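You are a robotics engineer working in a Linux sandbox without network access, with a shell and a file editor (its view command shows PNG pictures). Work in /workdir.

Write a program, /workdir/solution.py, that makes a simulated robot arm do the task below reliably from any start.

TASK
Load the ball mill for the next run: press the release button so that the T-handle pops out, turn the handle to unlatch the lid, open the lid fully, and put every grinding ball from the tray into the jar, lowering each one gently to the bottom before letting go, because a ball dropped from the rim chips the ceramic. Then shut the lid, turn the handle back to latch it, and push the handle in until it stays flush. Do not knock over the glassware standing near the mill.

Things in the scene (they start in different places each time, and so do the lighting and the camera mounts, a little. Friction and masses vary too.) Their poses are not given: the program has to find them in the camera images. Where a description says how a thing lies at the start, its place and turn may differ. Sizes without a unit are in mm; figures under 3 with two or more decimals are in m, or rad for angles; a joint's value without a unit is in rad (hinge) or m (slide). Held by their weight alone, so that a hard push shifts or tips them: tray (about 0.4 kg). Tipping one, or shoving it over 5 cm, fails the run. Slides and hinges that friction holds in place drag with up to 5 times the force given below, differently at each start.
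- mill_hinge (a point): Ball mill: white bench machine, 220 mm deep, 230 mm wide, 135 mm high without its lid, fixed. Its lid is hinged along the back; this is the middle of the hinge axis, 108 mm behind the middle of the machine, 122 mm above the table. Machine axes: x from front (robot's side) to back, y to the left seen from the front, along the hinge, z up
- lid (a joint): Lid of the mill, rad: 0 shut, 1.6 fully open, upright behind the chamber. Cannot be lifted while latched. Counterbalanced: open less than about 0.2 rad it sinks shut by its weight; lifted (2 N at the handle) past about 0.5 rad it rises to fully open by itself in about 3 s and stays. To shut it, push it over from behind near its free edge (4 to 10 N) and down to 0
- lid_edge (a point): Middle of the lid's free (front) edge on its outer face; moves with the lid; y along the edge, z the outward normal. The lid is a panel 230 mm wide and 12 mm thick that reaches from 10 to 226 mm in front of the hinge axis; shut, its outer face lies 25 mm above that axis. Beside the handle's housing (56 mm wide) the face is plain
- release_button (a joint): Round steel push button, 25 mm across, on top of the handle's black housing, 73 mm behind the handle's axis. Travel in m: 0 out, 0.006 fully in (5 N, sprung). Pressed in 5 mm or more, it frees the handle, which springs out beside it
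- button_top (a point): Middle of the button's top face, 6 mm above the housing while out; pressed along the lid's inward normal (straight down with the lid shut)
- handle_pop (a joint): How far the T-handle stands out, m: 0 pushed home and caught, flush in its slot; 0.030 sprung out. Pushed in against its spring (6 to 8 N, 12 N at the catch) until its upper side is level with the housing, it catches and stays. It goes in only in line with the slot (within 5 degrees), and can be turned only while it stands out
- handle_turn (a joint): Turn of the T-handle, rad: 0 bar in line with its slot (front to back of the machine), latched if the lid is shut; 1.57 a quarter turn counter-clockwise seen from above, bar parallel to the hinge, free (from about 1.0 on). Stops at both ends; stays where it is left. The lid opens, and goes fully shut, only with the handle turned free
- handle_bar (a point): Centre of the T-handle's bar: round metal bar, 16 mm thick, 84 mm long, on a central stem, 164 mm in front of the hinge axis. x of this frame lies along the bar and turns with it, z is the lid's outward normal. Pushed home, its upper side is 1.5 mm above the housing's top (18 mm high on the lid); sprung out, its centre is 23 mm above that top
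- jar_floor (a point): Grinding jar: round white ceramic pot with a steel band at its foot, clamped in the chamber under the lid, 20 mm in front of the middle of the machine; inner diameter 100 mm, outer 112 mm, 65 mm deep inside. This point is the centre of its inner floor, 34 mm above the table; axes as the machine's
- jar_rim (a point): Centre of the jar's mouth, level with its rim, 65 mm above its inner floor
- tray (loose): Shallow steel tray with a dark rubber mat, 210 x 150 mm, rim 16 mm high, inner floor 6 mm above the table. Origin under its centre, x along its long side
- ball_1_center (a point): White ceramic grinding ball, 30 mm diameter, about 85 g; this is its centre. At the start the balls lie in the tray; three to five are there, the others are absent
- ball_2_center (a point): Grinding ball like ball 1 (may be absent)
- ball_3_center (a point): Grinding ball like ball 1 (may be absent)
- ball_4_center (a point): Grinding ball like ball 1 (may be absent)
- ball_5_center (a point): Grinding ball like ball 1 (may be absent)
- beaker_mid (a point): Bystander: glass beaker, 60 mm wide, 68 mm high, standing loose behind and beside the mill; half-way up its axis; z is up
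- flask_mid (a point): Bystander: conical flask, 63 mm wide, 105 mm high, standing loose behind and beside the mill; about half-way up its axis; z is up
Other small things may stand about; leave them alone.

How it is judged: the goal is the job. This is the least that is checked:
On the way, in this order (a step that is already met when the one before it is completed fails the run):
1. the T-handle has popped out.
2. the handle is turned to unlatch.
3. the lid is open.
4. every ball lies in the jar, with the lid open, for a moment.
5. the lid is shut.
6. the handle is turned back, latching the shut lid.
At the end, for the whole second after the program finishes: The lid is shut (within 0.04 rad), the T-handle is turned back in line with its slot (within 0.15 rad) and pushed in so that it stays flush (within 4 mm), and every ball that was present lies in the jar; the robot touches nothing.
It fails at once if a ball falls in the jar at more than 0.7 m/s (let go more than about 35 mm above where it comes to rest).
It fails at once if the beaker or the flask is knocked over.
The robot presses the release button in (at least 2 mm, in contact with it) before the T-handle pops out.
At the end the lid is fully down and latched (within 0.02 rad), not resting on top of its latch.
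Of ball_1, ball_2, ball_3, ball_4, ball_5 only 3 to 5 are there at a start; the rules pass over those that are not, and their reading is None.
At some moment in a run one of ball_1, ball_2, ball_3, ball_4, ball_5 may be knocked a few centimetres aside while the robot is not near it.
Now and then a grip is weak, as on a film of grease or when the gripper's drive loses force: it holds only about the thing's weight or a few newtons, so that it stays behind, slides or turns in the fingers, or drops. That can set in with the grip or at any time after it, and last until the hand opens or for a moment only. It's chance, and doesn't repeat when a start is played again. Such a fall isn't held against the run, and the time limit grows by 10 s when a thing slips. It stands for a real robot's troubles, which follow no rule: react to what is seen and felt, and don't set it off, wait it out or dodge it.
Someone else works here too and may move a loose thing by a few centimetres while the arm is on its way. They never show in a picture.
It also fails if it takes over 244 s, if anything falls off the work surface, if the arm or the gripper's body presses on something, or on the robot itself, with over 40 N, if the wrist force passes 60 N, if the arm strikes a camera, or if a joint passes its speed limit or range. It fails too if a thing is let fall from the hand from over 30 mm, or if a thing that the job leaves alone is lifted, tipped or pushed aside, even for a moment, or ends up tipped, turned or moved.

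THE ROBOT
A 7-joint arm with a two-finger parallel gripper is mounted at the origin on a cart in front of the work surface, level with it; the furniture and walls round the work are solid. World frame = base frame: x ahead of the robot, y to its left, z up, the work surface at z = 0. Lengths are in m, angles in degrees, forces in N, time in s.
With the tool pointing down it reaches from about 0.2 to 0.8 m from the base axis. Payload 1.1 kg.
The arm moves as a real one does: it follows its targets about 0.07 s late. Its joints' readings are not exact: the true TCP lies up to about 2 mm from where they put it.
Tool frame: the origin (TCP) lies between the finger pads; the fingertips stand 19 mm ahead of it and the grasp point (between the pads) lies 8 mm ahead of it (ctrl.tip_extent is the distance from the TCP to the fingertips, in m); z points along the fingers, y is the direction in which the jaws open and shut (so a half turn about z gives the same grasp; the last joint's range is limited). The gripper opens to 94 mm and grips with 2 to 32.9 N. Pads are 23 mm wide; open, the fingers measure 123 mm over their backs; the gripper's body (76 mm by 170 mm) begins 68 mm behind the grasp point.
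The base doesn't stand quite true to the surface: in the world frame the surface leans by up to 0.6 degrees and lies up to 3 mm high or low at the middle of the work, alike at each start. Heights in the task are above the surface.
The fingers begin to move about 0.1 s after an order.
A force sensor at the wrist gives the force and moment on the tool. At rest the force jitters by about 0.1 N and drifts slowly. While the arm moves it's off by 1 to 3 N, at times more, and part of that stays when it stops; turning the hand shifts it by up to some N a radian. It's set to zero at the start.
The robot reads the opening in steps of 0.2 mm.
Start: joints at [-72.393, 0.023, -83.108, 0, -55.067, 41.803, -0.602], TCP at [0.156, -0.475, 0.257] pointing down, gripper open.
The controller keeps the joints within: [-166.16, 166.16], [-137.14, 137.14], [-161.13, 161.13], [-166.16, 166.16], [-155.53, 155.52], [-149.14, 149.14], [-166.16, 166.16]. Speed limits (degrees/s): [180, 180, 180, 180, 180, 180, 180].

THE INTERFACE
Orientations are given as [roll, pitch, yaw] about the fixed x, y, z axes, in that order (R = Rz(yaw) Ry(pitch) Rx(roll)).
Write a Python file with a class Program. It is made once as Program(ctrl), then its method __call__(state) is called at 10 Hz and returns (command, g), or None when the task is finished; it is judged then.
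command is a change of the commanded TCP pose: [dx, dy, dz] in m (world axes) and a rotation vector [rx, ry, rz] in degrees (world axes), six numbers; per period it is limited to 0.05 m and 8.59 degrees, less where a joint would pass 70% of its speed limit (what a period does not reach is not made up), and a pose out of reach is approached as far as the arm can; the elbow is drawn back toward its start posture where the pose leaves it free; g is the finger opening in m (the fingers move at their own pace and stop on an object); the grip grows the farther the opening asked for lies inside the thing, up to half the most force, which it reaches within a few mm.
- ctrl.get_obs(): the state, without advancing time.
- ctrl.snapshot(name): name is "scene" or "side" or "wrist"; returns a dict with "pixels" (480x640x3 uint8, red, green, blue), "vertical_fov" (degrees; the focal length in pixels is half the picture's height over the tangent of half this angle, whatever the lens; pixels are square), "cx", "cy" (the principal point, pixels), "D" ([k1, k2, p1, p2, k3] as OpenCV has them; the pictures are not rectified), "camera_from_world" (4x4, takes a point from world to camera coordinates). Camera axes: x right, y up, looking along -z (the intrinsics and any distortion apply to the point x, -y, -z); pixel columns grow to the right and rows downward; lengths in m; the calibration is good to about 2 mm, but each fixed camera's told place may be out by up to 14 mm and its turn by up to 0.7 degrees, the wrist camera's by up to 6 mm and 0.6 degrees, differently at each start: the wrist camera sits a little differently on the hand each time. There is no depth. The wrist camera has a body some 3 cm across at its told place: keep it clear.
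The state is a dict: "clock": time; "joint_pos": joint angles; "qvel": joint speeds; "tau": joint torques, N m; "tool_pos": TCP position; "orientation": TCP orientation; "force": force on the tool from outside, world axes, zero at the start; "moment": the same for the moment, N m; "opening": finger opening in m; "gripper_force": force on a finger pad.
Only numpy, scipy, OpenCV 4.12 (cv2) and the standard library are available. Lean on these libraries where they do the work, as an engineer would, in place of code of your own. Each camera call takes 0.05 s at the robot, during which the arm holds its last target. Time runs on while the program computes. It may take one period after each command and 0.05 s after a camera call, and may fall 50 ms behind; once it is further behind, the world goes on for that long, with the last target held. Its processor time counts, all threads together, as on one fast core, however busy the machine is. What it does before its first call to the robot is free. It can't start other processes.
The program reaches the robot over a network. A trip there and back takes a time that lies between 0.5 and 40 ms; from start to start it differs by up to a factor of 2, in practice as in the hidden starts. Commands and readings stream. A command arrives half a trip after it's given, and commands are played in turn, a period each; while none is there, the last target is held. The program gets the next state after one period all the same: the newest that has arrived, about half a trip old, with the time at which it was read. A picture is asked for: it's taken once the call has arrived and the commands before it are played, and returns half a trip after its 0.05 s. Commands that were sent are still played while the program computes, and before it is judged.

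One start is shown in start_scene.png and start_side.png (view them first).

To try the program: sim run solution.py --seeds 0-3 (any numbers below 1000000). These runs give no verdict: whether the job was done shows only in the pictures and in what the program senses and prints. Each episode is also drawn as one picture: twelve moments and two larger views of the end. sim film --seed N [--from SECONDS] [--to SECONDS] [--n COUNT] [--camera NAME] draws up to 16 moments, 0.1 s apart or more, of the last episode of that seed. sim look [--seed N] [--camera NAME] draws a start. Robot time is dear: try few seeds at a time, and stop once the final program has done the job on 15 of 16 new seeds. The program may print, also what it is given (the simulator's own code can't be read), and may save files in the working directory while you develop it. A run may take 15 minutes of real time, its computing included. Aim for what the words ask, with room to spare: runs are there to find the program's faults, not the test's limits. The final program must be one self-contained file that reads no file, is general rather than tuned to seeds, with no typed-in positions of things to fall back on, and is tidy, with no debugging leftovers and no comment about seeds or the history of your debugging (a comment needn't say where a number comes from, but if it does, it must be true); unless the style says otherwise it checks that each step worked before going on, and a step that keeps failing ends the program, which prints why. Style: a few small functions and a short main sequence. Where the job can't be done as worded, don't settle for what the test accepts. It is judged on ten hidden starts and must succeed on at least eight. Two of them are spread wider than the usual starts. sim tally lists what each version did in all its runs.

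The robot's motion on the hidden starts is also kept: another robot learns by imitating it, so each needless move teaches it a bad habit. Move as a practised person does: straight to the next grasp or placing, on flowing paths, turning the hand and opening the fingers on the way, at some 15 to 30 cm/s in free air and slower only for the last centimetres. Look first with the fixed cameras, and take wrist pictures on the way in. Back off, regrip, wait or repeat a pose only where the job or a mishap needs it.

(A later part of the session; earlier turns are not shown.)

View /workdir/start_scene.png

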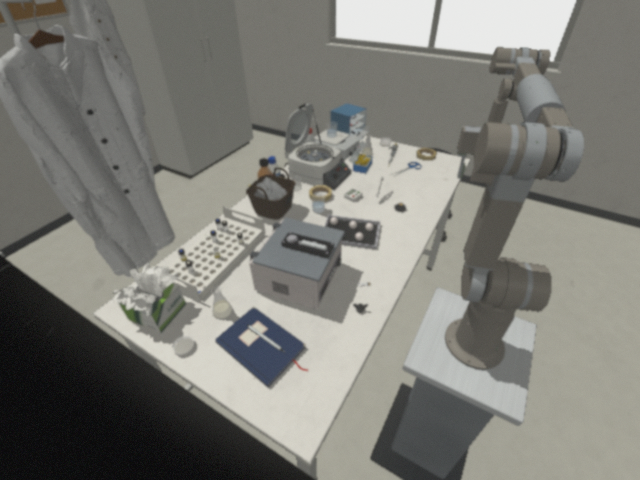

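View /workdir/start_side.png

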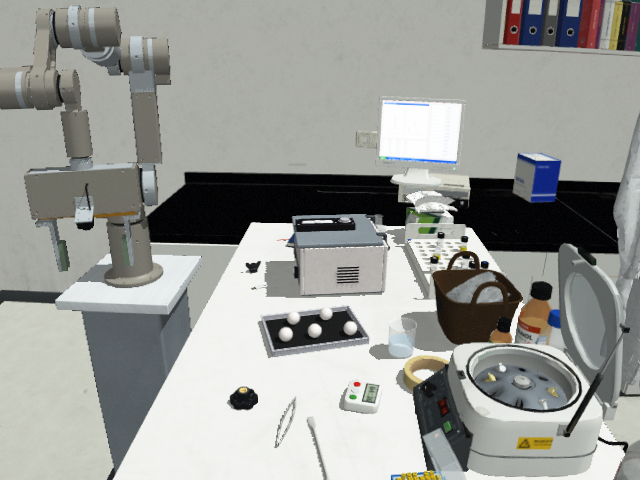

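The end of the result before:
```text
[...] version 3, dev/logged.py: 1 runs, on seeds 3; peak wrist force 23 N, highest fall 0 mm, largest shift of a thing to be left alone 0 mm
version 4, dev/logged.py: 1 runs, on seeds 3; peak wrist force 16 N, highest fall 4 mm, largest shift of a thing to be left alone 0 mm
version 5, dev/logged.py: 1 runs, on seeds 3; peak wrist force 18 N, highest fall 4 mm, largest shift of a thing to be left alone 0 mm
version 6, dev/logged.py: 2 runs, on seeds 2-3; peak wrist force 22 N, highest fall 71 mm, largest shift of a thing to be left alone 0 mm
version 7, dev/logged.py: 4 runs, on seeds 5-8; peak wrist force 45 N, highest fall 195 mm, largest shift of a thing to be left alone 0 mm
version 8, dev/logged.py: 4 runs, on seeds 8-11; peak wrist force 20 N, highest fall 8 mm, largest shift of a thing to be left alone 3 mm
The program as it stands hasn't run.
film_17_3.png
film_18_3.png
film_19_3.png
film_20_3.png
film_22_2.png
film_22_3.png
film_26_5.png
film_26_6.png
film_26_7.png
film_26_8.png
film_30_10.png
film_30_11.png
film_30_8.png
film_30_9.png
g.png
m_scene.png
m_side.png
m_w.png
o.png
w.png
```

```bash
cd /workdir && cat -n solution.py | sed -n 789,950p; cat data/out.txt
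```

View /workdir/pics/film_30_10.png

```text
   789	    def put(self):
   790	        """Carry the held ball to the jar and set it on the floor; returns False if it drops on the way."""
   791	        arm, mill = self.arm, self.mill
   792	        to_come, blocked = self.total - self.loaded - 1, []
   793	        way = [at_height(arm.goal, 0.07), gate(mill, arm.goal[:3])]
   794	        for _ in range(TRIES):
   795	            over_jar = mill.world(at_height(JAR[:2] - turned([0.035, 0], self.turn), CARRY_HEIGHT))
   796	            if (yield from arm.until(self.empty, arm.go(*way, over_jar, yaw=facing(mill, self.turn)), arm.wait(0.2))):
   797	                return False
   798	            balls = balls_in_jar(arm.look(), mill, 0.38)[:self.loaded]
   799	            entry, end, self.turn, self.layout = plan_placing(balls, to_come, self.turn, blocked)
   800	            through_mouth = chain(arm.go(self.in_jar(0.5 * entry, 0.08), speed=BRISK, yaw=facing(mill, self.turn)),
   801	                                  arm.go(self.in_jar(0.6 * entry, 0.06), self.in_jar(entry, 0.028), speed=BRISK))
   802	            if (yield from arm.until(self.empty, through_mouth)):
   803	                return mill.local(arm.tip)[2] < JAR_RIM
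   804	            if (yield from self.lower(entry, end)):
   805	                arm.opening = 0.034
   806	                yield from arm.wait(0.1)
   807	                if to_come:
   808	                    self.turn = plan_placing(self.layout, to_come - 1)[2]
   809	                yield from arm.go(arm.goal[:3] + 0.018 * UP, speed=SLOW)
   810	                return True
   811	            blocked.append(entry)
   812	            way = [self.in_jar(0.7 * entry, 0.09)]
   813	        raise Failure("there is no room for a ball on the jar's floor")
   814	
   815	    def lower(self, entry, end):
   816	        """Bring the ball down the last of the way; returns False if other balls keep it off the floor."""
   817	        arm, rest = self.arm, self.arm.force.copy()
   818	
   819	        def clearance():
   820	            """The ball's height above the floor. A narrow gap means it has slid down to the fingertips."""
   821	            slid = np.sqrt(max(BALL ** 2 - arm.gap ** 2 / 4, 0)) + BALL_DEPTH if arm.gap < 0.028 else 0
   822	            return arm.tip[2] - self.in_jar(end, 0)[2] - slid
   823	
   824	        def felt(newtons):
   825	            return lambda: self.empty() or np.linalg.norm(arm.force - rest) > newtons
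   826	
   827	        slide = end != entry and arm.gap > 0.028
   828	        stopped = yield from arm.until(felt(9), arm.go(self.in_jar(entry, 0.007 if slide else 0.002), speed=CAREFUL),
   829	                                       arm.wait(0.2))
   830	        if slide and not stopped:
   831	            if (yield from arm.until(felt(4.5), arm.go(self.in_jar(end, 0.004), speed=CAREFUL), arm.wait(0.4))):
   832	                arm.shift(0.002 * (self.in_jar(entry, 0) - self.in_jar(end, 0)) / abs(entry - end))
   833	                yield from arm.wait(0.1)
   834	        if not self.empty() and not (stopped and clearance() > 0.009):
   835	            yield from arm.press(rest[2] + 2.5, arm.goal[2] - self.in_jar(end, -0.005)[2])
   836	        return self.empty() or clearance() < 0.009
   837	
   838	    def recover(self):
   839	        """After a drop, see whether the ball has ended up in the jar."""
   840	        arm, mill = self.arm, self.mill
   841	        self.waiting = []
   842	        if mill.outside(arm.tip[:2], MILL_HALF) < 0:
   843	            yield from arm.go(at_height(arm.goal, CARRY_HEIGHT), mill.world([-0.06, 0, 0.2]), yaw=facing(mill))
   844	            yield from arm.wait(0.8)
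   845	            self.loaded = max(self.loaded, len(balls_in_jar(arm.look(), mill)))
   846	
   847	    def load(self, gauge):
   848	        arm = self.arm
   849	        yield from self.survey()
   850	        if not self.total:
   851	            raise Failure("no ball is seen in the tray")
   852	        lid_checked = False
   853	        for _ in range(self.total + 2 * TRIES):
   854	            if self.loaded >= self.total:
   855	                return
   856	            if self.mill.outside(arm.goal[:2], MILL_HALF) < 0:
   857	                yield from arm.go(at_height(arm.goal, max(arm.goal[2], CARRY_HEIGHT)))
   858	            if not self.waiting:
   859	                yield from self.survey()
   860	            if not self.waiting:
   861	                yield from self.search()
   862	            if self.waiting and (yield from self.pick()):
   863	                if not lid_checked:
   864	                    yield from check_lid_open(arm, gauge)
   865	                    lid_checked = True
   866	                if (yield from self.put()):
   867	                    self.loaded += 1
   868	                else:
   869	                    yield from self.recover()
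   870	        if self.loaded < self.total:
   871	            raise Failure("the balls cannot all be brought to the jar")
   872	
   873	
   874	def find_tray(views, mill):
   875	    """Rough pose of the tray. Each side of the mill is searched by the fixed camera on that side."""
   876	    found = []
   877	    for view in views.values():
   878	        side = np.sign(mill.local(view.eye)[1])
   879	        found.append(match_tray(view, mill.world([-0.06, 0.32 * side, 0]), 0.3, 0.005, np.arange(-90, 90, 7.5)))
   880	    return max(found, key=lambda match: match[0])[1]
   881	
   882	
   883	# ---------------------------------------------------------------- the job
   884	
   885	class Program:
   886	    def __init__(self, ctrl):
   887	        self.ctrl, self.arm = ctrl, None
   888	        self.steps = self.job()
   889	
   890	    def __call__(self, state):
   891	        if self.arm:
   892	            self.arm.state = state
   893	        try:
   894	            return next(self.steps, None)
   895	        except Failure as failure:
   896	            print("Stopped:", failure)
   897	            return None
   898	
   899	    def job(self):
   900	        arm = self.arm = Arm(self.ctrl)
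   901	        views = {name: arm.look(name) for name in ("scene", "side")}
   902	        mill = yield from find_mill(arm, views["scene"])
   903	        yield from pop_handle(arm, mill)
   904	        gauge, tray = LidGauge(views, mill), find_tray(views, mill)
   905	        yield from turn_handle(arm, mill, 90)
   906	        yield from open_lid(arm, mill, gauge)
   907	        yield from Loader(arm, mill, tray).load(gauge)
   908	        yield from shut_lid(arm, mill)
   909	        yield from latch_lid(arm, mill)
   910	        yield from stow_handle(arm, mill)
seed 8: ran (51.92 s, 0.05 s of it while the program computed)
  peaks (forces smoothed over 0.04 s; joint_speed as a share of its limit): {'wrist_N': 17.73, 'joint_speed': 0.49}; upsets: ['ball_3 knocked at 16.0 s']
  printed:
    2.7 measure_mill ([605, 14, -2], np.float64(8.4))
    4.8   press [17.3, -0.3, 164.2] [-1.1  0.5  9.8]
    12.4 refit_tray (True, [426, 349, 11], 5.0)
    12.4 spot_balls [[360, 312], [384, 376], [424, 312]]
    13.2 spot_balls [[424, 312], [384, 375], [361, 311]]
    14.8 read 1.6
    16.8 plan_placing ((18, -6), (18, -6), 0, 'balls', [])
    18.9   press [-1.9, -5.6, 41.2] [-0.4  1.2  5.2]
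    19.0 plan_placing ((-24, 0), (6, -12), 0, 'pre', [(18, -6)])
    21.7 spot_balls [[455, 383], [384, 376]]
    25.4 plan_placing ((-24, 0), (6, 12), 0, 'balls', [(20, -7)])
    28.9   press [-11.9, 12.1, 41.9] [-0.4  0.6  5. ]
    29.0 plan_placing ((-23, -6), (-23, -6), 15, 'pre', [(32, -8), (6, 12)])
    31.4 spot_balls [[456, 383]]
    35.0 plan_placing ((-23, -6), (-23, -6), 15, 'balls', [(33, -10), (9, 11)])
    36.9   press [-42.4, -6.1, 42.9] [-0.8  1.9  8.5]
    43.0   press [-78.3, -68.0, 147.3] [-0.6  2.   7.4]
    49.2   press [-55.9, 0.1, 164.7] [-3.  -0.1 15. ]
    TAG 0.44513
    {'find_mill': 3, 'pop_handle': 11, 'turn_handle': 8, 'open_lid': 8, 'load/survey': 4, 'load/pick': 4, 'load/put': 10, 'load/go': 3, 'shut_lid': 10, 'latch_lid': 9, 'stow_handle': 17, '': 2}
seed 9: ran (51.53 s, 0.06 s of it while the program computed)
  peaks (forces smoothed over 0.04 s; joint_speed as a share of its limit): {'wrist_N': 18.33, 'joint_speed': 0.47}; upsets: ['ball_4 knocked at 38.0 s']
  printed:
    2.5 measure_mill ([582, -7, -1], np.float64(8.2))
    4.8   press [17.3, -0.4, 163.4] [-3.   0.2 11.3]
    12.2 refit_tray (True, [525, 360, 11], 10.0)
    12.2 spot_balls [[553, 399], [493, 395], [476, 312]]
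    13.2 spot_balls [[475, 311], [493, 393], [552, 397]]
    14.8 read 1.6
    16.7 plan_placing ((18, -6), (18, -6), 0, 'balls', [])
    18.7   press [-1.8, -6.0, 42.6] [-1.8  0.8  6.4]
    18.8 plan_placing ((-24, 0), (6, -12), 0, 'pre', [(18, -6)])
    21.4 spot_balls [[492, 395], [551, 398]]
    25.1 plan_placing ((-24, 0), (6, 12), 0, 'balls', [(17, -7)])
    28.4   press [-13.3, 12.2, 43.4] [-2.8  0.5  5.1]
    28.5 plan_placing ((-23, -6), (-23, -6), 15, 'pre', [(32, -8), (6, 12)])
    30.9 spot_balls [[552, 400]]
    34.7 plan_placing ((-20, -12), (-20, -12), 30, 'balls', [(5, 12), (32, -6)])
    36.6   press [-40.1, -12.2, 44.3] [-2.6  1.2  9.6]
    42.6   press [-78.0, -67.2, 146.6] [-2.9 -1.2  6.3]
    48.8   press [-56.0, -0.2, 163.9] [-4.5 -0.3 14.7]
    TAG 0.42714
    {'find_mill': 2, 'pop_handle': 13, 'turn_handle': 7, 'open_lid': 8, 'load/survey': 4, 'load/pick': 4, 'load/put': 11, 'load/go': 3, 'shut_lid': 7, 'latch_lid': 7, 'stow_handle': 16, '': 1}
seed 10: ran (61.44 s, 0.25 s of it while the program computed)
  peaks (forces smoothed over 0.04 s; joint_speed as a share of its limit): {'wrist_N': 19.5, 'joint_speed': 0.44}; upsets: ['ball_2 knocked at 15.9 s']
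  printed:
    2.7 measure_mill ([553, 36, -1], np.float64(-10.0))
    4.9   press [17.3, -0.1, 164.1] [-2.6  0.7 10.2]
    12.1 refit_tray (True, [489, -255, 11], 15.0)
    12.1 spot_balls [[453, -232], [434, -308], [568, -272], [495, -290]]
    12.9 spot_balls [[496, -289], [454, -231], [435, -307], [569, -271]]
    14.4 read 1.54
    16.4 plan_placing ((17, -17), (17, -17), -45, 'balls', [])
    18.9   press [-3.0, -17.2, 39.2] [-1.6 -0.3  5. ]
    19.0 plan_placing ((-23, 6), (9, 10), -15, 'pre', [(17, -17)])
    20.9 spot_balls [[497, -289], [576, -247]]
    21.8 refit_tray (True, [488, -252, 11], 15.0)
    21.8 spot_balls [[495, -289], [574, -248], [586, -286]]
    22.9 spot_balls [[496, -289], [575, -247], [587, -287]]
    26.3 plan_placing ((-23, 6), (-23, 6), -15, 'balls', [(7, -26)])
    28.4   press [-42.6, 5.7, 40.2] [-0.5 -0.7  2.6]
    28.5 plan_placing ((17, 17), (2, -2), 45, 'pre', [(7, -26), (-23, 6)])
    30.7 spot_balls [[575, -247], [587, -285]]
    34.1 plan_placing ((17, 17), (2, -2), 45, 'balls', [(6, -27), (-22, 5)])
    37.7   press [-17.5, -2.1, 41.7] [-1.9  1.  12.6]
    37.8 plan_placing ((17, 17), (17, 17), 45, 'pre', [(-2, -35), (-32, -5), (2, -2)])
    40.2 spot_balls [[575, -292]]
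    40.2 refit_tray (True, [493, -251, 11], 10.0)
    44.0 plan_placing ((20, 4), (20, 4), 0, 'balls', [(-5, 4), (-13, -33), (-34, -11)])
    46.2   press [0.2, 3.7, 42.3] [-1.7 -0.2  7.7]
    52.5   press [-77.8, -65.8, 147.2] [-1.4 -0.5  7.6]
    58.7   press [-55.8, -0.8, 164.4] [-4.2 -1.3 15.8]
    TAG 0.43724
    {'find_mill': 3, 'pop_handle': 12, 'turn_handle': 8, 'open_lid': 8, 'load/survey': 3, 'load/pick': 10, 'load/put': 14, 'load/go': 8, 'shut_lid': 8, 'latch_lid': 9, 'stow_handle': 18, '': 1}
seed 11: ran (67.44 s, 0.07 s of it while the program computed)
  peaks (forces smoothed over 0.04 s; joint_speed as a share of its limit): {'wrist_N': 18.64, 'joint_speed': 0.49}; upsets: ['ball_4 knocked at 20.9 s']
  printed:
    2.1 measure_mill ([533, -88, -1], np.float64(-13.5))
    4.3   press [17.4, -0.1, 164.3] [-2.1  0.5 11.4]
    12.0 refit_tray (True, [456, 291, 11], -27.5)
    12.0 spot_balls [[494, 306], [434, 338], [507, 226], [379, 296], [439, 256]]
    12.7 spot_balls [[379, 295], [439, 256], [433, 337], [494, 305], [506, 226]]
    14.2 read 1.56
    16.3 plan_placing ((17, -17), (17, -17), -45, 'balls', [])
    18.6   press [-2.7, -17.3, 42.5] [-2.  -0.3  9.9]
    18.7 plan_placing ((-17, 17), (13, 5), -45, 'pre', [(17, -17)])
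    21.5 spot_balls [[433, 341], [439, 259], [507, 229]]
    25.0 plan_placing ((-24, 0), (-24, 0), 0, 'balls', [(8, -27)])
    27.2   press [-43.1, -0.8, 43.8] [-0.9  0.1 10.2]
    27.3 plan_placing ((-6, -12), (-6, -12), -45, 'pre', [(8, -27), (-24, 0)])
    29.6 spot_balls [[507, 228], [439, 259]]
    32.9 plan_placing ((-7, -12), (-7, -12), -30, 'balls', [(-21, -4), (8, -27)])
    34.9   press [-26.9, -12.9, 43.2] [-0.7  0.2  6.9]
    35.0 plan_placing ((17, 17), (4, 4), 45, 'pre', [(-33, 3), (16, -31), (-7, -12)])
    37.4 spot_balls [[509, 227], [562, 306]]
    38.4 refit_tray (True, [456, 291, 11], -27.5)
    38.4 spot_balls [[506, 224], [560, 303]]
    39.3 spot_balls [[509, 224], [562, 300]]
    42.7 plan_placing ((17, 17), (17, 17), 45, 'balls', [(-32, 3), (20, -32), (-13, -27)])
    44.6   press [-3.1, 16.4, 43.3] [-0.5  0.3  4.8]
    44.7 plan_placing ((-3, 9), (-3, 9), 30, 'pre', [(-32, 3), (19, -30), (-13, -27), (17, 17)])
    47.0 spot_balls [[558, 302]]
    50.6 plan_placing ((-7, 12), (-7, 12), 30, 'balls', [(-32, 3), (-14, -27), (6, 20)])
    52.5   press [-24.9, 12.2, 44.4] [ 2.8  0.5 11.6]
    58.5   press [-77.7, -67.1, 147.4] [-1.6  1.2  8.8]
    64.7   press [-55.7, -0.1, 164.6] [-4.   0.2 16.1]
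    TAG 0.42751
    {'find_mill': 2, 'pop_handle': 12, 'turn_handle': 8, 'open_lid': 8, 'load/survey': 3, 'load/pick': 3, 'load/put': 13, 'load/go': 6, 'shut_lid': 8, 'latch_lid': 11, 'stow_handle': 19, '': 0}
seed 8 drawn, picture: /workdir/pics/film_30_8.png
seed 9 drawn, picture: /workdir/pics/film_30_9.png
seed 10 drawn, picture: /workdir/pics/film_30_10.png
seed 11 drawn, picture: /workdir/pics/film_30_11.png
4 run
```

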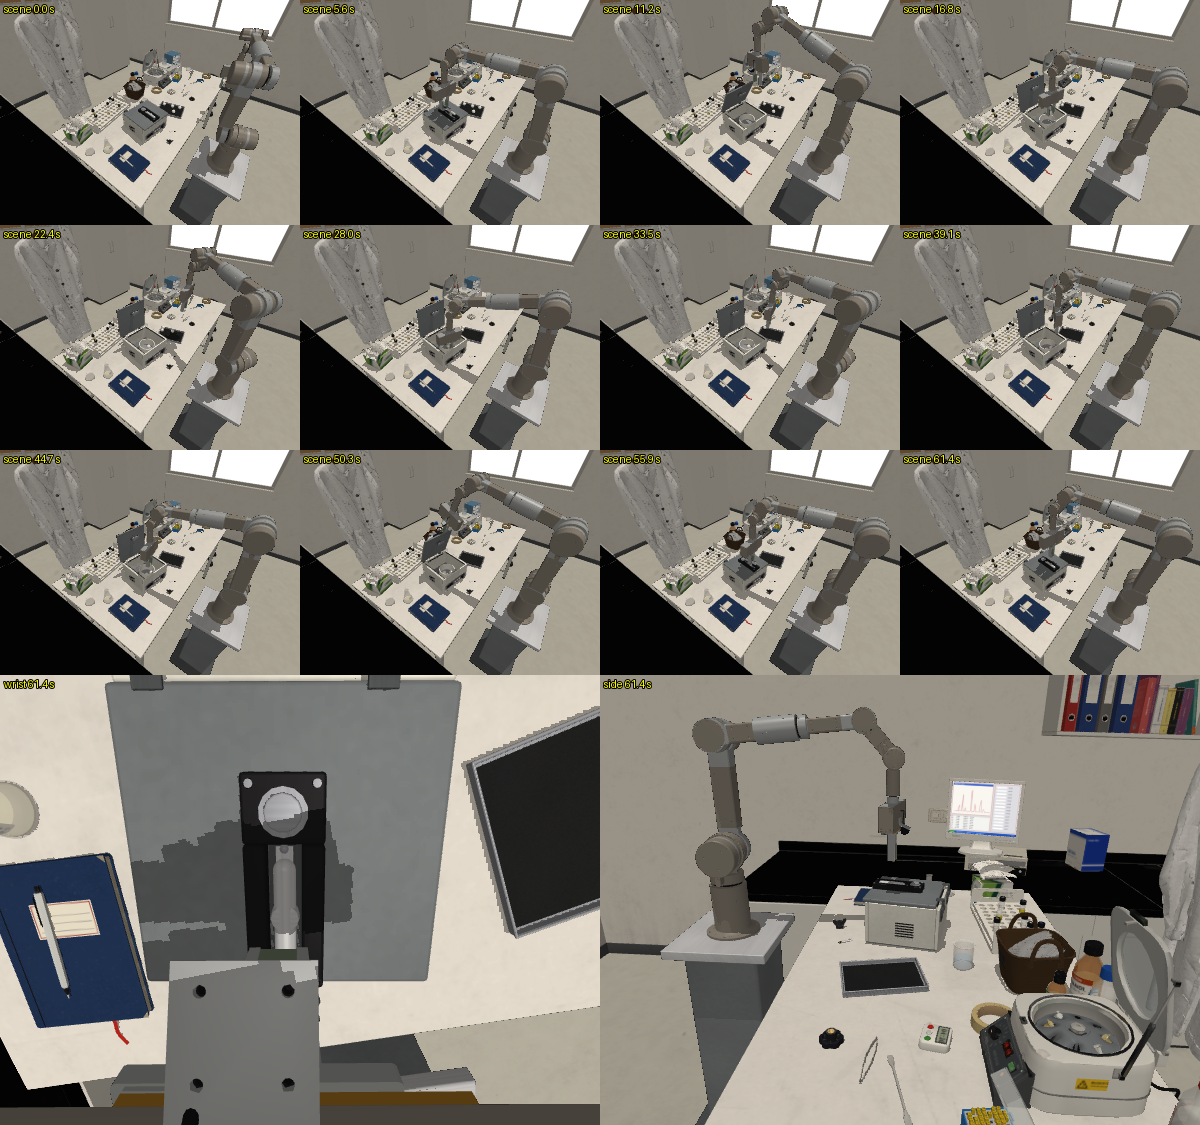

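```bash
cd /workdir && sim --help; sim tally --help; cd dev; python3 show.py 10 39.5 42.5; python3 show.py 10 22.5 24.5
```

```bash
cd /workdir/dev; cat pics.py show.py; python3 -c "
import pickle
log,pics,c,m=pickle.load(open('../data/r10.pkl','rb'))
for i,p in enumerate(pics): print(i,p['cam'],round(p['st']['clock'],1))"
```

```text
usage: sim [-h] {run,look,film,tally} ...

positional arguments:
  {run,look,film,tally}

options:
  -h, --help            show this help message and exit
usage: sim tally [-h] [program]

positional arguments:
  program

options:
  -h, --help  show this help message and exit
 39.58 tip -32.5 -199.6  176.1 err -13.3   35.5    6.8 yaw 236.7 F   0.6   -0.4    0.5 Mz-0.02 o 42.0  0.0 load/pick/go
 39.67 tip -27.7 -221.4  176.2 err -23.3   32.2    6.9 yaw 238.1 F  -0.4   -1.5   -2.0 Mz 0.00 o 42.0  0.0 load/pick/go
 39.77 tip -16.0 -241.4  176.6 err -29.7   29.4    7.3 yaw 239.5 F   1.4    0.6   -1.5 Mz-0.02 o 42.0  0.0 load/pick/go
 39.88 tip   0.1 -259.5  176.7 err -33.1   27.9    7.4 yaw 241.0 F  -0.8   -1.5   -1.3 Mz-0.01 o 42.0  0.0 load/pick/go
 39.98 tip  18.7 -276.6  176.6 err -32.4   26.1    9.4 yaw 242.4 F  -0.9   -1.2   -1.1 Mz-0.01 o 42.0  0.0 load/pick/go
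 40.08 tip  38.1 -292.9  176.0 err -27.8   22.4   15.0 yaw 243.9 F   0.1   -1.1    0.7 Mz-0.02 o 42.0  0.0 load/pick/go
 40.17 tip  55.4 -307.6  172.7 err -20.4   16.2   22.9 yaw 245.4 F   0.6   -0.5    1.3 Mz-0.01 o 42.0  0.0 load/pick/go
 40.39 tip  68.3 -318.5  163.4 err -12.4    9.1   28.7 yaw 247.2 F  -0.5   -0.8    1.4 Mz-0.01 o 42.0  0.0 load/pick/go
 40.49 tip  76.9 -325.1  151.5 err  -5.3    3.3   32.6 yaw 249.3 F   0.6   -0.8    0.8 Mz-0.01 o 42.0  0.0 load/pick/go
 40.59 tip  81.7 -328.6  136.5 err  -0.1   -1.3   31.8 yaw 252.6 F   0.5    0.2    1.1 Mz-0.01 o 42.0  0.0 load/pick/go
 40.69 tip  84.5 -329.7  123.7 err   3.3   -3.9   30.7 yaw 257.1 F   0.9   -0.7    1.7 Mz-0.00 o 42.0  0.0 load/pick/go
 40.79 tip  83.5 -329.3  110.4 err   3.0   -5.1   28.0 yaw 262.7 F  -0.2   -0.4    1.0 Mz-0.00 o 42.0  0.0 load/pick/go
 40.89 tip  82.6 -329.1   99.1 err   2.7   -6.3   27.1 yaw 268.9 F   1.4   -0.5    0.4 Mz-0.01 o 42.0  0.0 load/pick/until
 40.99 tip  81.9 -328.8   88.9 err   2.4   -7.3   26.9 yaw 275.2 F  -0.7   -1.3   -0.0 Mz-0.01 o 42.0  0.0 load/pick/until
 41.09 tip  81.2 -328.6   78.7 err   2.1   -7.9   26.3 yaw 280.8 F   0.2   -0.5    0.3 Mz 0.00 o 42.0  0.0 load/pick/until
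 41.19 tip  80.6 -328.4   68.7 err   1.6   -8.1   25.5 yaw 285.0 F   0.4   -1.3   -0.9 Mz-0.00 o 42.0  0.0 load/pick/until
 41.29 tip  80.3 -328.3   59.3 err   1.4   -8.1   24.8 yaw 287.7 F   0.1   -0.5    0.9 Mz-0.01 o 42.0  0.0 load/pick/until
 41.39 tip  80.5 -328.0   49.6 err   1.6   -7.8   23.0 yaw 289.0 F  -0.2   -1.9   -1.1 Mz 0.01 o 42.0  0.0 load/pick/until
 41.49 tip  79.9 -325.6   38.1 err   1.0   -5.4   17.9 yaw 289.5 F   0.4   -0.8   -0.9 Mz-0.00 o 42.0  0.0 load/pick/until
 41.59 tip  79.1 -323.2   27.7 err   0.3   -3.1   11.8 yaw 289.7 F   0.5   -1.8   -0.6 Mz-0.00 o 42.0  0.0 load/pick/until
 41.69 tip  78.7 -321.7   20.3 err  -0.0   -1.6    6.6 yaw 289.9 F   1.3   -1.1   -0.8 Mz 0.01 o 42.0  0.0 load/pick/until
 41.79 tip  78.7 -320.9   16.2 err  -0.0   -0.8    3.2 yaw 289.9 F   0.8   -0.2   -0.8 Mz 0.01 o 42.0  0.0 load/pick/wait
 41.89 tip  78.8 -320.9   16.0 err   0.1   -0.8    3.0 yaw 289.9 F  -2.5   -0.8    9.8 Mz 0.03 o 42.0  4.9 load/pick/wait
 41.99 tip  81.1 -321.2   15.9 err   2.2   -1.0    2.9 yaw 290.0 F  -0.4   -0.7    2.4 Mz 0.01 o 29.5  5.1 load/pick/wait
 42.09 tip  81.2 -321.1   15.8 err   2.3   -1.0    0.6 yaw 290.0 F   1.7   -0.5    5.4 Mz-0.00 o 29.1 17.3 load/put/until
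 42.19 tip  81.2 -321.1   15.8 err   2.3   -1.0   -5.8 yaw 290.0 F   1.7   -0.3    5.3 Mz-0.01 o 29.1 17.3 load/put/until
 42.29 tip  81.0 -321.0   15.8 err   3.2   -1.7  -18.0 yaw 289.4 F   2.2   -0.0    4.9 Mz 0.02 o 29.1 17.1 load/put/until
 42.39 tip  75.3 -319.3   17.6 err   1.3   -2.9  -33.1 yaw 288.0 F  -0.8    0.6   -1.4 Mz 0.02 o 29.1 16.4 load/put/until
 42.49 tip  71.1 -317.4   28.7 err   4.6   -7.0  -40.4 yaw 285.7 F  -0.3   -0.1   -1.4 Mz 0.01 o 29.1 16.4 load/put/until
 22.57 tip -49.8 -329.9  239.0 err -16.0   -8.4   36.2 yaw 185.3 F   0.1   -1.5   -1.0 Mz-0.01 o 42.0  0.0 load/pick/go
 22.67 tip -41.2 -329.1  221.2 err -14.6   -8.3   36.2 yaw 178.6 F   0.2   -0.4   -0.7 Mz 0.00 o 42.0  0.0 load/pick/go
 22.77 tip -33.1 -328.3  203.4 err -11.7   -8.1   36.6 yaw 172.0 F   1.9   -0.5   -0.1 Mz-0.02 o 42.0  0.0 load/pick/go
 22.87 tip -26.3 -327.6  185.4 err  -8.4   -7.5   37.5 yaw 165.3 F  -0.9   -0.9    0.7 Mz-0.01 o 42.0  0.0 load/pick/go
 23.02 tip -21.5 -327.0  166.2 err  -6.4   -6.2   37.8 yaw 158.6 F  -0.0    0.3    1.4 Mz-0.00 o 42.0  0.0 load/pick/go
 23.12 tip -17.3 -327.7  149.1 err  -5.3   -5.1   40.9 yaw 153.2 F   0.5   -1.7    1.2 Mz-0.00 o 42.0  0.0 load/pick/go
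 23.22 tip -14.7 -328.5  128.5 err  -6.6   -3.5   40.0 yaw 148.9 F  -0.8   -1.0    0.3 Mz-0.00 o 42.0  0.0 load/pick/until
 23.32 tip -11.2 -329.8  108.2 err  -6.8   -2.4   37.5 yaw 146.3 F  -0.1   -1.2    1.6 Mz-0.01 o 42.0  0.0 load/pick/until
 23.42 tip  -6.6 -331.6   88.4 err  -5.1   -2.4   32.5 yaw 145.1 F  -0.1    0.1    0.2 Mz-0.02 o 42.0  0.0 load/pick/until
 23.52 tip  -3.5 -332.7   69.1 err  -3.4   -2.7   25.0 yaw 144.7 F  -0.5    0.9    0.9 Mz-0.01 o 42.0  0.0 load/pick/until
 23.62 tip  -1.8 -333.3   53.3 err  -2.1   -2.9   18.8 yaw 144.7 F   0.6   -1.2    0.4 Mz-0.00 o 42.0  0.0 load/pick/until
 23.72 tip  -0.5 -332.7   41.7 err  -0.8   -2.3   15.1 yaw 144.8 F   0.0    1.0   -0.6 Mz 0.00 o 42.0  0.0 load/pick/until
 23.82 tip   0.2 -331.6   32.6 err  -0.1   -1.3   12.5 yaw 144.9 F  -0.6   -0.0   -0.6 Mz-0.02 o 42.0  0.0 load/pick/until
 23.92 tip   0.4 -331.0   25.3 err   0.1   -0.6    9.4 yaw 145.0 F   0.2    0.4   -0.1 Mz-0.02 o 42.0  0.0 load/pick/until
 24.02 tip   0.4 -330.7   19.5 err   0.1   -0.4    5.8 yaw 145.0 F  -0.0   -0.3   -0.1 Mz-0.02 o 42.0  0.0 load/pick/until
 24.12 tip   0.3 -330.6   15.8 err   0.0   -0.3    2.8 yaw 145.0 F   0.0   -0.0    0.3 Mz-0.01 o 42.0  0.0 load/pick/wait
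 24.22 tip   0.4 -330.7   14.3 err   0.1   -0.3    1.3 yaw 145.0 F  -0.0   -0.3   -0.3 Mz-0.02 o 42.0  0.0 load/pick/wait
 24.32 tip   0.6 -330.7   14.0 err   0.3   -0.4    1.0 yaw 145.0 F   0.9   -0.0    0.3 Mz-0.03 o 29.5  4.5 load/pick/wait
 24.42 tip   0.6 -330.7   14.0 err   0.3   -0.4   -1.1 yaw 145.0 F  -0.1   -0.4    0.2 Mz-0.02 o 29.1 16.5 load/put/until
```

```text
from show import *
log,pics,C,m=run(sys.argv[1]); a,b=map(int,sys.argv[2:4]) if len(sys.argv)>2 else (0,99)
T=[]
for i,d in list(enumerate(pics))[a:b]:
    im=d['pixels'][...,::-1].copy(); cv2.putText(im,f"{i} t={d['st']['clock']:.1f}",(5,20),0,.7,(0,0,255),2);T.append(im)
cv2.imwrite('/workdir/pics/o.png',grid(T,3 if len(T)<=12 else 4))
import sys; from u import *
def run(s): return pickle.load(open(f'/workdir/data/r{s}.pkl','rb'))
if __name__=='__main__':
    log,pics,C,m=run(sys.argv[1]); t0,t1=map(float,sys.argv[2:4]); k=int(sys.argv[4]) if len(sys.argv)>4 else 1
    Z=R.from_euler('z',-m[1],degrees=True)
    np.set_printoptions(precision=1,floatmode='fixed')
    f=lambda v,p=1:' '.join(f'{x:6.{p}f}' for x in v)
    for l in log[::k]:
        if t0<=l['clock']<=t1: print(f"{l['clock']:6.2f} tip{f(Z.apply(l['tip']-m[0])*1e3)} err{f(Z.apply(l['tool_pos']-l['cmd'])*1e3)} yaw{(l['orientation'][2]-m[1])%360:6.1f} F{f(Z.apply(l['force']))} Mz{l['moment'][2]:5.2f} o{l['opening']*1e3:5.1f} {l['gripper_force']:4.1f} {l['where'][:40]}")
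def mplan(d,C,m,z,half=.15,step=1/3000):
    import core
    v=core.View(d,C if d['cam']=='wrist' else np.eye(4)); o=np.arange(-half,half,step)
    X,Y=np.meshgrid(o,o); P=core.Mill(*m).at(np.c_[X.ravel(),Y.ravel(),X.ravel()*0+z]).reshape(*X.shape,3)
    return cv2.remap(d['pixels'],v.project(P).astype('f4'),None,cv2.INTER_CUBIC)[...,::-1].copy()
0 wrist 0.1
1 scene 0.1
2 side 0.2
3 wrist 2.8
4 wrist 12.1
5 wrist 12.9
6 scene 14.5
7 side 14.5
8 wrist 16.5
9 wrist 20.9
10 wrist 21.9
11 wrist 22.9
12 wrist 26.4
13 wrist 30.7
14 wrist 34.2
15 wrist 40.2
16 wrist 44.0
```

```bash
cd /workdir/dev; python3 pics.py 10 9 17; cd ..; sim tally dev/logged.py
```

View /workdir/pics/o.png

```text
version 1, dev/snap.py: 16 runs, on seeds 0-15; peak wrist force 0 N, highest fall 0 mm, largest shift of a thing to be left alone 0 mm
version 2, dev/ex1.py: 1 runs, on seeds 3; peak wrist force 1 N, highest fall 0 mm, largest shift of a thing to be left alone 0 mm
version 3, dev/logged.py: 1 runs, on seeds 3; peak wrist force 23 N, highest fall 0 mm, largest shift of a thing to be left alone 0 mm
version 4, dev/logged.py: 1 runs, on seeds 3; peak wrist force 16 N, highest fall 4 mm, largest shift of a thing to be left alone 0 mm
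version 5, dev/logged.py: 1 runs, on seeds 3; peak wrist force 18 N, highest fall 4 mm, largest shift of a thing to be left alone 0 mm
version 6, dev/logged.py: 2 runs, on seeds 2-3; peak wrist force 22 N, highest fall 71 mm, largest shift of a thing to be left alone 0 mm
version 7, dev/logged.py: 4 runs, on seeds 5-8; peak wrist force 45 N, highest fall 195 mm, largest shift of a thing to be left alone 0 mm
version 8, dev/logged.py as it stands: 4 runs, on seeds 8-11; peak wrist force 20 N, highest fall 8 mm, largest shift of a thing to be left alone 3 mm
```

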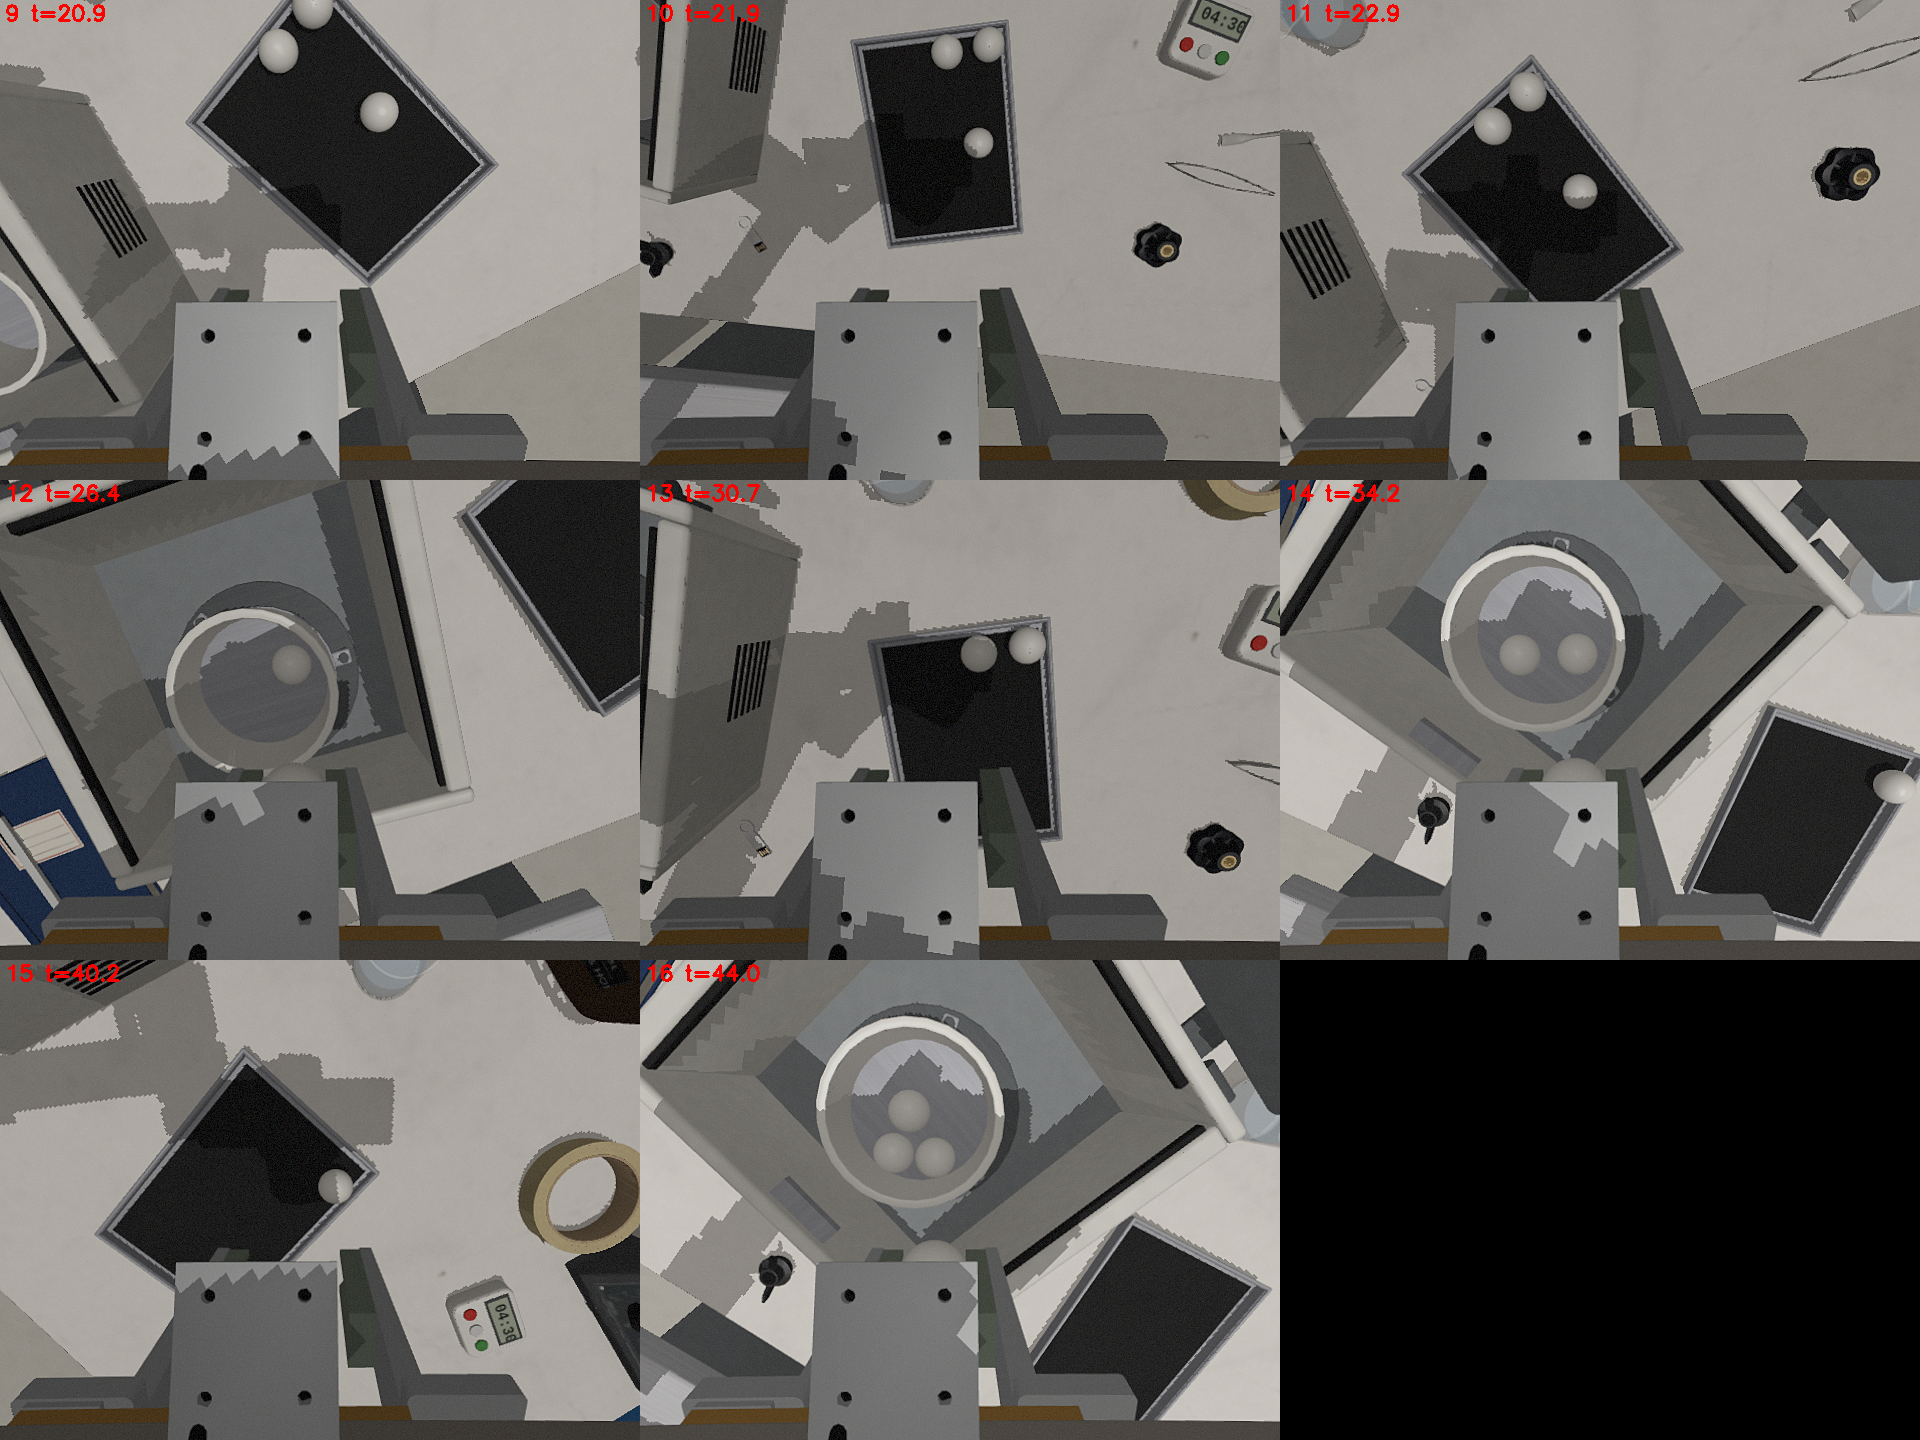

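```bash
cd /workdir/dev; python3 show.py 10 30.5 33; python3 show.py 10 35.5 38.5; cat u.py | head -40
```

```text
 30.57 tip   2.4 -247.6  175.8 err -30.5   23.5   14.7 yaw 194.3 F   1.6   -0.5   -0.7 Mz-0.02 o 42.0  0.0 load/pick/go
 30.68 tip  21.2 -260.5  172.5 err -23.6   17.8   23.0 yaw 197.0 F   1.4    0.5    1.1 Mz-0.01 o 42.0  0.0 load/pick/go
 30.82 tip  36.5 -270.6  162.8 err -15.2   10.9   29.8 yaw 199.4 F  -0.3   -0.7    1.4 Mz-0.01 o 42.0  0.0 load/pick/go
 30.93 tip  46.2 -276.2  150.8 err  -9.9    5.7   36.2 yaw 200.6 F  -0.0   -0.5   -0.0 Mz-0.00 o 42.0  0.0 load/pick/go
 31.02 tip  53.6 -279.2  133.9 err  -6.2    1.3   37.5 yaw 200.3 F   0.8   -0.9   -0.9 Mz-0.01 o 42.0  0.0 load/pick/go
 31.12 tip  60.5 -281.1  117.2 err  -3.1   -2.2   36.9 yaw 197.5 F   1.0    1.8   -1.5 Mz 0.00 o 42.0  0.0 load/pick/until
 31.23 tip  63.3 -281.8   99.4 err  -3.8   -4.4   33.1 yaw 193.0 F   0.9    0.1   -0.6 Mz 0.00 o 42.0  0.0 load/pick/until
 31.32 tip  66.4 -282.6   83.8 err  -3.0   -6.1   29.7 yaw 188.0 F   0.7   -0.3    0.7 Mz-0.02 o 42.0  0.0 load/pick/until
 31.43 tip  69.4 -282.4   70.4 err  -1.1   -6.5   26.7 yaw 183.8 F   1.2   -0.4   -0.2 Mz-0.02 o 42.0  0.0 load/pick/until
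 31.52 tip  71.5 -281.7   58.8 err   0.6   -5.9   24.3 yaw 181.3 F  -0.5   -2.0    0.1 Mz-0.01 o 42.0  0.0 load/pick/until
 31.62 tip  72.7 -281.1   48.3 err   1.8   -5.3   21.7 yaw 180.1 F   1.1   -1.0    0.8 Mz-0.01 o 42.0  0.0 load/pick/until
 31.73 tip  72.2 -279.7   37.1 err   1.4   -3.9   17.0 yaw 179.8 F   0.6    0.8   -0.2 Mz-0.01 o 42.0  0.0 load/pick/until
 31.82 tip  71.0 -278.4   28.2 err   0.3   -2.6   12.4 yaw 179.8 F  -3.4   -1.1    3.2 Mz-0.09 o 42.0  2.2 load/pick/until
 31.93 tip  70.8 -277.6   20.6 err   0.0   -1.8    6.9 yaw 179.9 F  -0.4   -0.9    0.4 Mz-0.03 o 42.0  0.3 load/pick/until
 32.02 tip  70.6 -276.9   15.9 err  -0.2   -1.1    2.9 yaw 180.0 F   0.5   -0.2   -0.8 Mz-0.02 o 42.0  0.2 load/pick/wait
 32.12 tip  70.8 -276.9   15.0 err   0.1   -1.1    2.0 yaw 180.0 F  -1.9   -0.8    5.4 Mz 0.03 o 42.0  2.9 load/pick/wait
 32.23 tip  71.8 -275.9   14.9 err   1.0   -0.2    1.9 yaw 180.0 F   0.5    1.0    1.6 Mz-0.01 o 29.5  5.2 load/pick/wait
 32.33 tip  72.1 -276.0   15.0 err   1.3   -0.2   -0.2 yaw 180.0 F   0.2    1.0    2.3 Mz-0.01 o 29.1 17.1 load/put/until
 32.42 tip  72.1 -276.0   15.0 err   1.3   -0.2   -6.6 yaw 180.0 F   0.1    0.8    2.2 Mz-0.02 o 29.1 17.1 load/put/until
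 32.52 tip  71.9 -275.9   15.0 err   2.3   -0.7  -19.0 yaw 180.4 F   1.8    0.3    1.4 Mz-0.05 o 29.1 17.0 load/put/until
 32.62 tip  65.9 -274.5   17.3 err   0.4   -1.1  -34.1 yaw 181.5 F  -0.8   -0.9   -2.5 Mz-0.00 o 29.1 16.5 load/put/until
 32.73 tip  62.7 -273.7   31.0 err   5.3   -4.0  -39.8 yaw 183.1 F   0.0    0.2   -1.9 Mz-0.02 o 29.1 16.5 load/put/until
 32.83 tip  60.2 -272.7   52.3 err  15.4   -8.7  -37.6 yaw 185.3 F   0.9   -0.2   -2.5 Mz-0.03 o 29.1 16.4 load/put/until
 32.92 tip  55.3 -269.5   76.3 err  26.4  -12.9  -30.9 yaw 188.0 F   2.6   -1.5   -0.5 Mz-0.02 o 29.1 16.4 load/put/until
 35.58 tip  -2.6   16.4   60.2 err   0.7   -0.4    6.6 yaw 225.0 F   1.2   -0.9   -0.7 Mz-0.03 o 29.1 16.4 load/put/lower/until
 35.67 tip  -2.7   16.3   56.8 err   0.5   -0.4    5.9 yaw 225.0 F   0.5   -0.3   -0.9 Mz-0.02 o 29.1 16.5 load/put/lower/until
 35.77 tip  -2.9   16.7   53.7 err   0.5    0.2    4.5 yaw 225.0 F   0.8   -0.4   -1.5 Mz-0.01 o 29.1 16.4 load/put/lower/until
 35.88 tip  -3.2   16.7   51.1 err   0.8    0.8    3.0 yaw 225.0 F   0.7   -0.9   -1.2 Mz-0.01 o 29.1 16.5 load/put/lower/until
 35.98 tip  -3.6   16.5   49.5 err   1.4    2.0    1.9 yaw 225.0 F   0.2   -0.6   -0.5 Mz-0.01 o 29.1 16.5 load/put/lower/until
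 36.08 tip  -4.6   16.2   48.0 err   2.0    3.7    0.6 yaw 225.0 F   0.6   -0.2   -0.5 Mz-0.02 o 29.1 16.4 load/put/lower/until
 36.17 tip  -6.6   15.7   45.5 err   2.0    5.7   -1.5 yaw 225.1 F   0.4   -0.2    0.2 Mz-0.01 o 29.1 16.4 load/put/lower/until
 36.27 tip  -8.8   14.9   43.9 err   1.9    7.6   -2.6 yaw 225.3 F  -0.7   -0.3   -1.1 Mz-0.00 o 29.1 16.4 load/put/lower/until
 36.38 tip  -9.5   12.3   44.9 err   3.2    7.6   -1.2 yaw 225.3 F   0.5    0.1   -0.8 Mz-0.01 o 29.1 16.4 load/put/lower/until
 36.48 tip -11.0    8.5   46.0 err   3.6    6.3    0.3 yaw 225.2 F   1.0   -0.5   -0.9 Mz-0.01 o 29.1 16.6 load/put/lower/until
 36.58 tip -12.8    4.9   46.5 err   3.4    4.7    1.2 yaw 225.1 F   0.4    0.0   -0.2 Mz 0.00 o 29.1 16.7 load/put/lower/until
 36.67 tip -14.7    1.9   46.4 err   2.5    3.0    1.3 yaw 225.0 F   1.0   -0.2    0.1 Mz 0.00 o 29.1 16.7 load/put/lower/until
 36.77 tip -16.3   -0.2   46.2 err   1.5    1.5    1.1 yaw 225.0 F   1.2   -0.2   -0.3 Mz-0.03 o 29.1 16.7 load/put/lower/until
 36.88 tip -17.2   -1.5   46.0 err   0.7    0.5    1.9 yaw 225.0 F   0.8   -0.3   -0.1 Mz-0.01 o 29.1 16.7 load/put/lower/_press/press
 36.98 tip -17.6   -2.0   45.6 err   0.4   -0.1    2.5 yaw 225.0 F   1.0   -0.3    0.0 Mz-0.02 o 29.1 16.7 load/put/lower/_press/press
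 37.08 tip -17.9   -2.2   45.0 err   0.1   -0.2    2.8 yaw 225.0 F   0.8   -0.3   -0.1 Mz-0.01 o 29.1 16.7 load/put/lower/_press/press
 37.17 tip -18.0   -2.2   44.7 err  -0.0   -0.2    3.4 yaw 225.0 F   0.6   -0.2   -0.1 Mz-0.01 o 29.1 16.7 load/put/lower/_press/press
 37.27 tip -18.1   -2.3   44.3 err  -0.1   -0.3    4.0 yaw 225.0 F   0.4   -0.0   -0.1 Mz-0.01 o 29.1 16.7 load/put/lower/_press/press
 37.38 tip -18.2   -2.3   43.9 err  -0.3   -0.3    4.4 yaw 225.0 F   0.5    0.2    0.1 Mz-0.01 o 29.1 16.7 load/put/lower/_press/press
 37.48 tip -18.0   -2.2   43.5 err  -0.1   -0.3    4.9 yaw 225.0 F   0.7   -0.6    0.1 Mz-0.01 o 29.1 16.6 load/put/lower/_press/press
 37.58 tip -17.7   -2.2   42.1 err   0.2   -0.2    4.5 yaw 225.0 F   0.5   -0.5   -0.2 Mz-0.02 o 29.1 16.6 load/put/lower/_press/press
 37.67 tip -17.5   -2.1   41.7 err   0.5   -0.1    4.1 yaw 225.0 F  -2.1    0.7   12.6 Mz 0.01 o 29.1 16.5 load/put/wait
 37.77 tip -17.4   -2.0   41.6 err   0.5   -0.0    3.5 yaw 225.0 F  -2.8    1.1   13.3 Mz 0.01 o 29.1 16.5 load/put/go
 37.88 tip -17.6   -2.1   40.1 err   0.3   -0.2    0.5 yaw 225.0 F   0.2   -0.7    0.1 Mz-0.01 o 33.3  0.0 load/put/go
 37.98 tip -17.8   -2.2   39.6 err   0.1   -0.2   -2.9 yaw 225.0 F   0.3   -0.1    0.1 Mz-0.02 o 33.9  0.1 load/put/go
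 38.08 tip -17.9   -2.2   39.7 err   0.0   -0.2   -9.3 yaw 225.0 F   0.4   -0.4   -0.1 Mz-0.02 o 34.1  0.1 load/go
 38.17 tip -19.8   -2.7   39.8 err  -1.7   -0.6  -20.3 yaw 225.0 F   0.9   -0.5    0.3 Mz 0.00 o 34.1  0.4 load/go
 38.27 tip -22.7   -3.4   45.9 err  -4.5   -1.3  -31.4 yaw 225.0 F  -0.1   -1.2   -1.1 Mz-0.00 o 34.1  0.0 load/go
 38.38 tip -21.0   -3.0   61.7 err  -2.9   -0.9  -38.4 yaw 225.0 F   0.6   -0.9    0.5 Mz-0.02 o 34.1  0.0 load/go
 38.48 tip -19.2   -2.5   83.9 err  -1.0    1.6  -40.4 yaw 225.0 F  -0.3   -0.3    0.3 Mz 0.01 o 34.1  0.0 load/pick/go
import pickle,cv2,numpy as np
from scipy.spatial.transform import Rotation as R
np.set_printoptions(precision=4,suppress=True,linewidth=160)
def K(s):
    f=240/np.tan(np.radians(s['vertical_fov'])/2); return np.array([[f,0,s['cx']],[0,f,s['cy']],[0,0,1]])
def proj(s,P):
    T=np.diag([1,-1,-1,1])@s['camera_from_world']; p=P@T[:3,:3].T+T[:3,3]
    xy=p[...,:2]/p[...,2:]; r2=(xy**2).sum(-1,keepdims=True); k=K(s)
    return xy*(1+s['D'][0]*r2)*k[0,0]+k[:2,2]
def ortho(s,z,x0,x1,y0,y1,res):
    X,Y=np.meshgrid(np.arange(x0,x1,res),np.arange(y0,y1,res))
    uv=proj(s,np.dstack([X,Y,X*0+z])).astype('f4')
    return cv2.remap(s['pixels'],uv,None,cv2.INTER_CUBIC)[...,::-1].copy()
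def load(s): return pickle.load(open(f'/workdir/data/s{s}.pkl','rb'))
def grid(T,n):
    T=list(T)
    while len(T)%n:T.append(T[0]*0)
    return np.vstack([np.hstack(T[i:i+n]) for i in range(0,len(T),n)])
```

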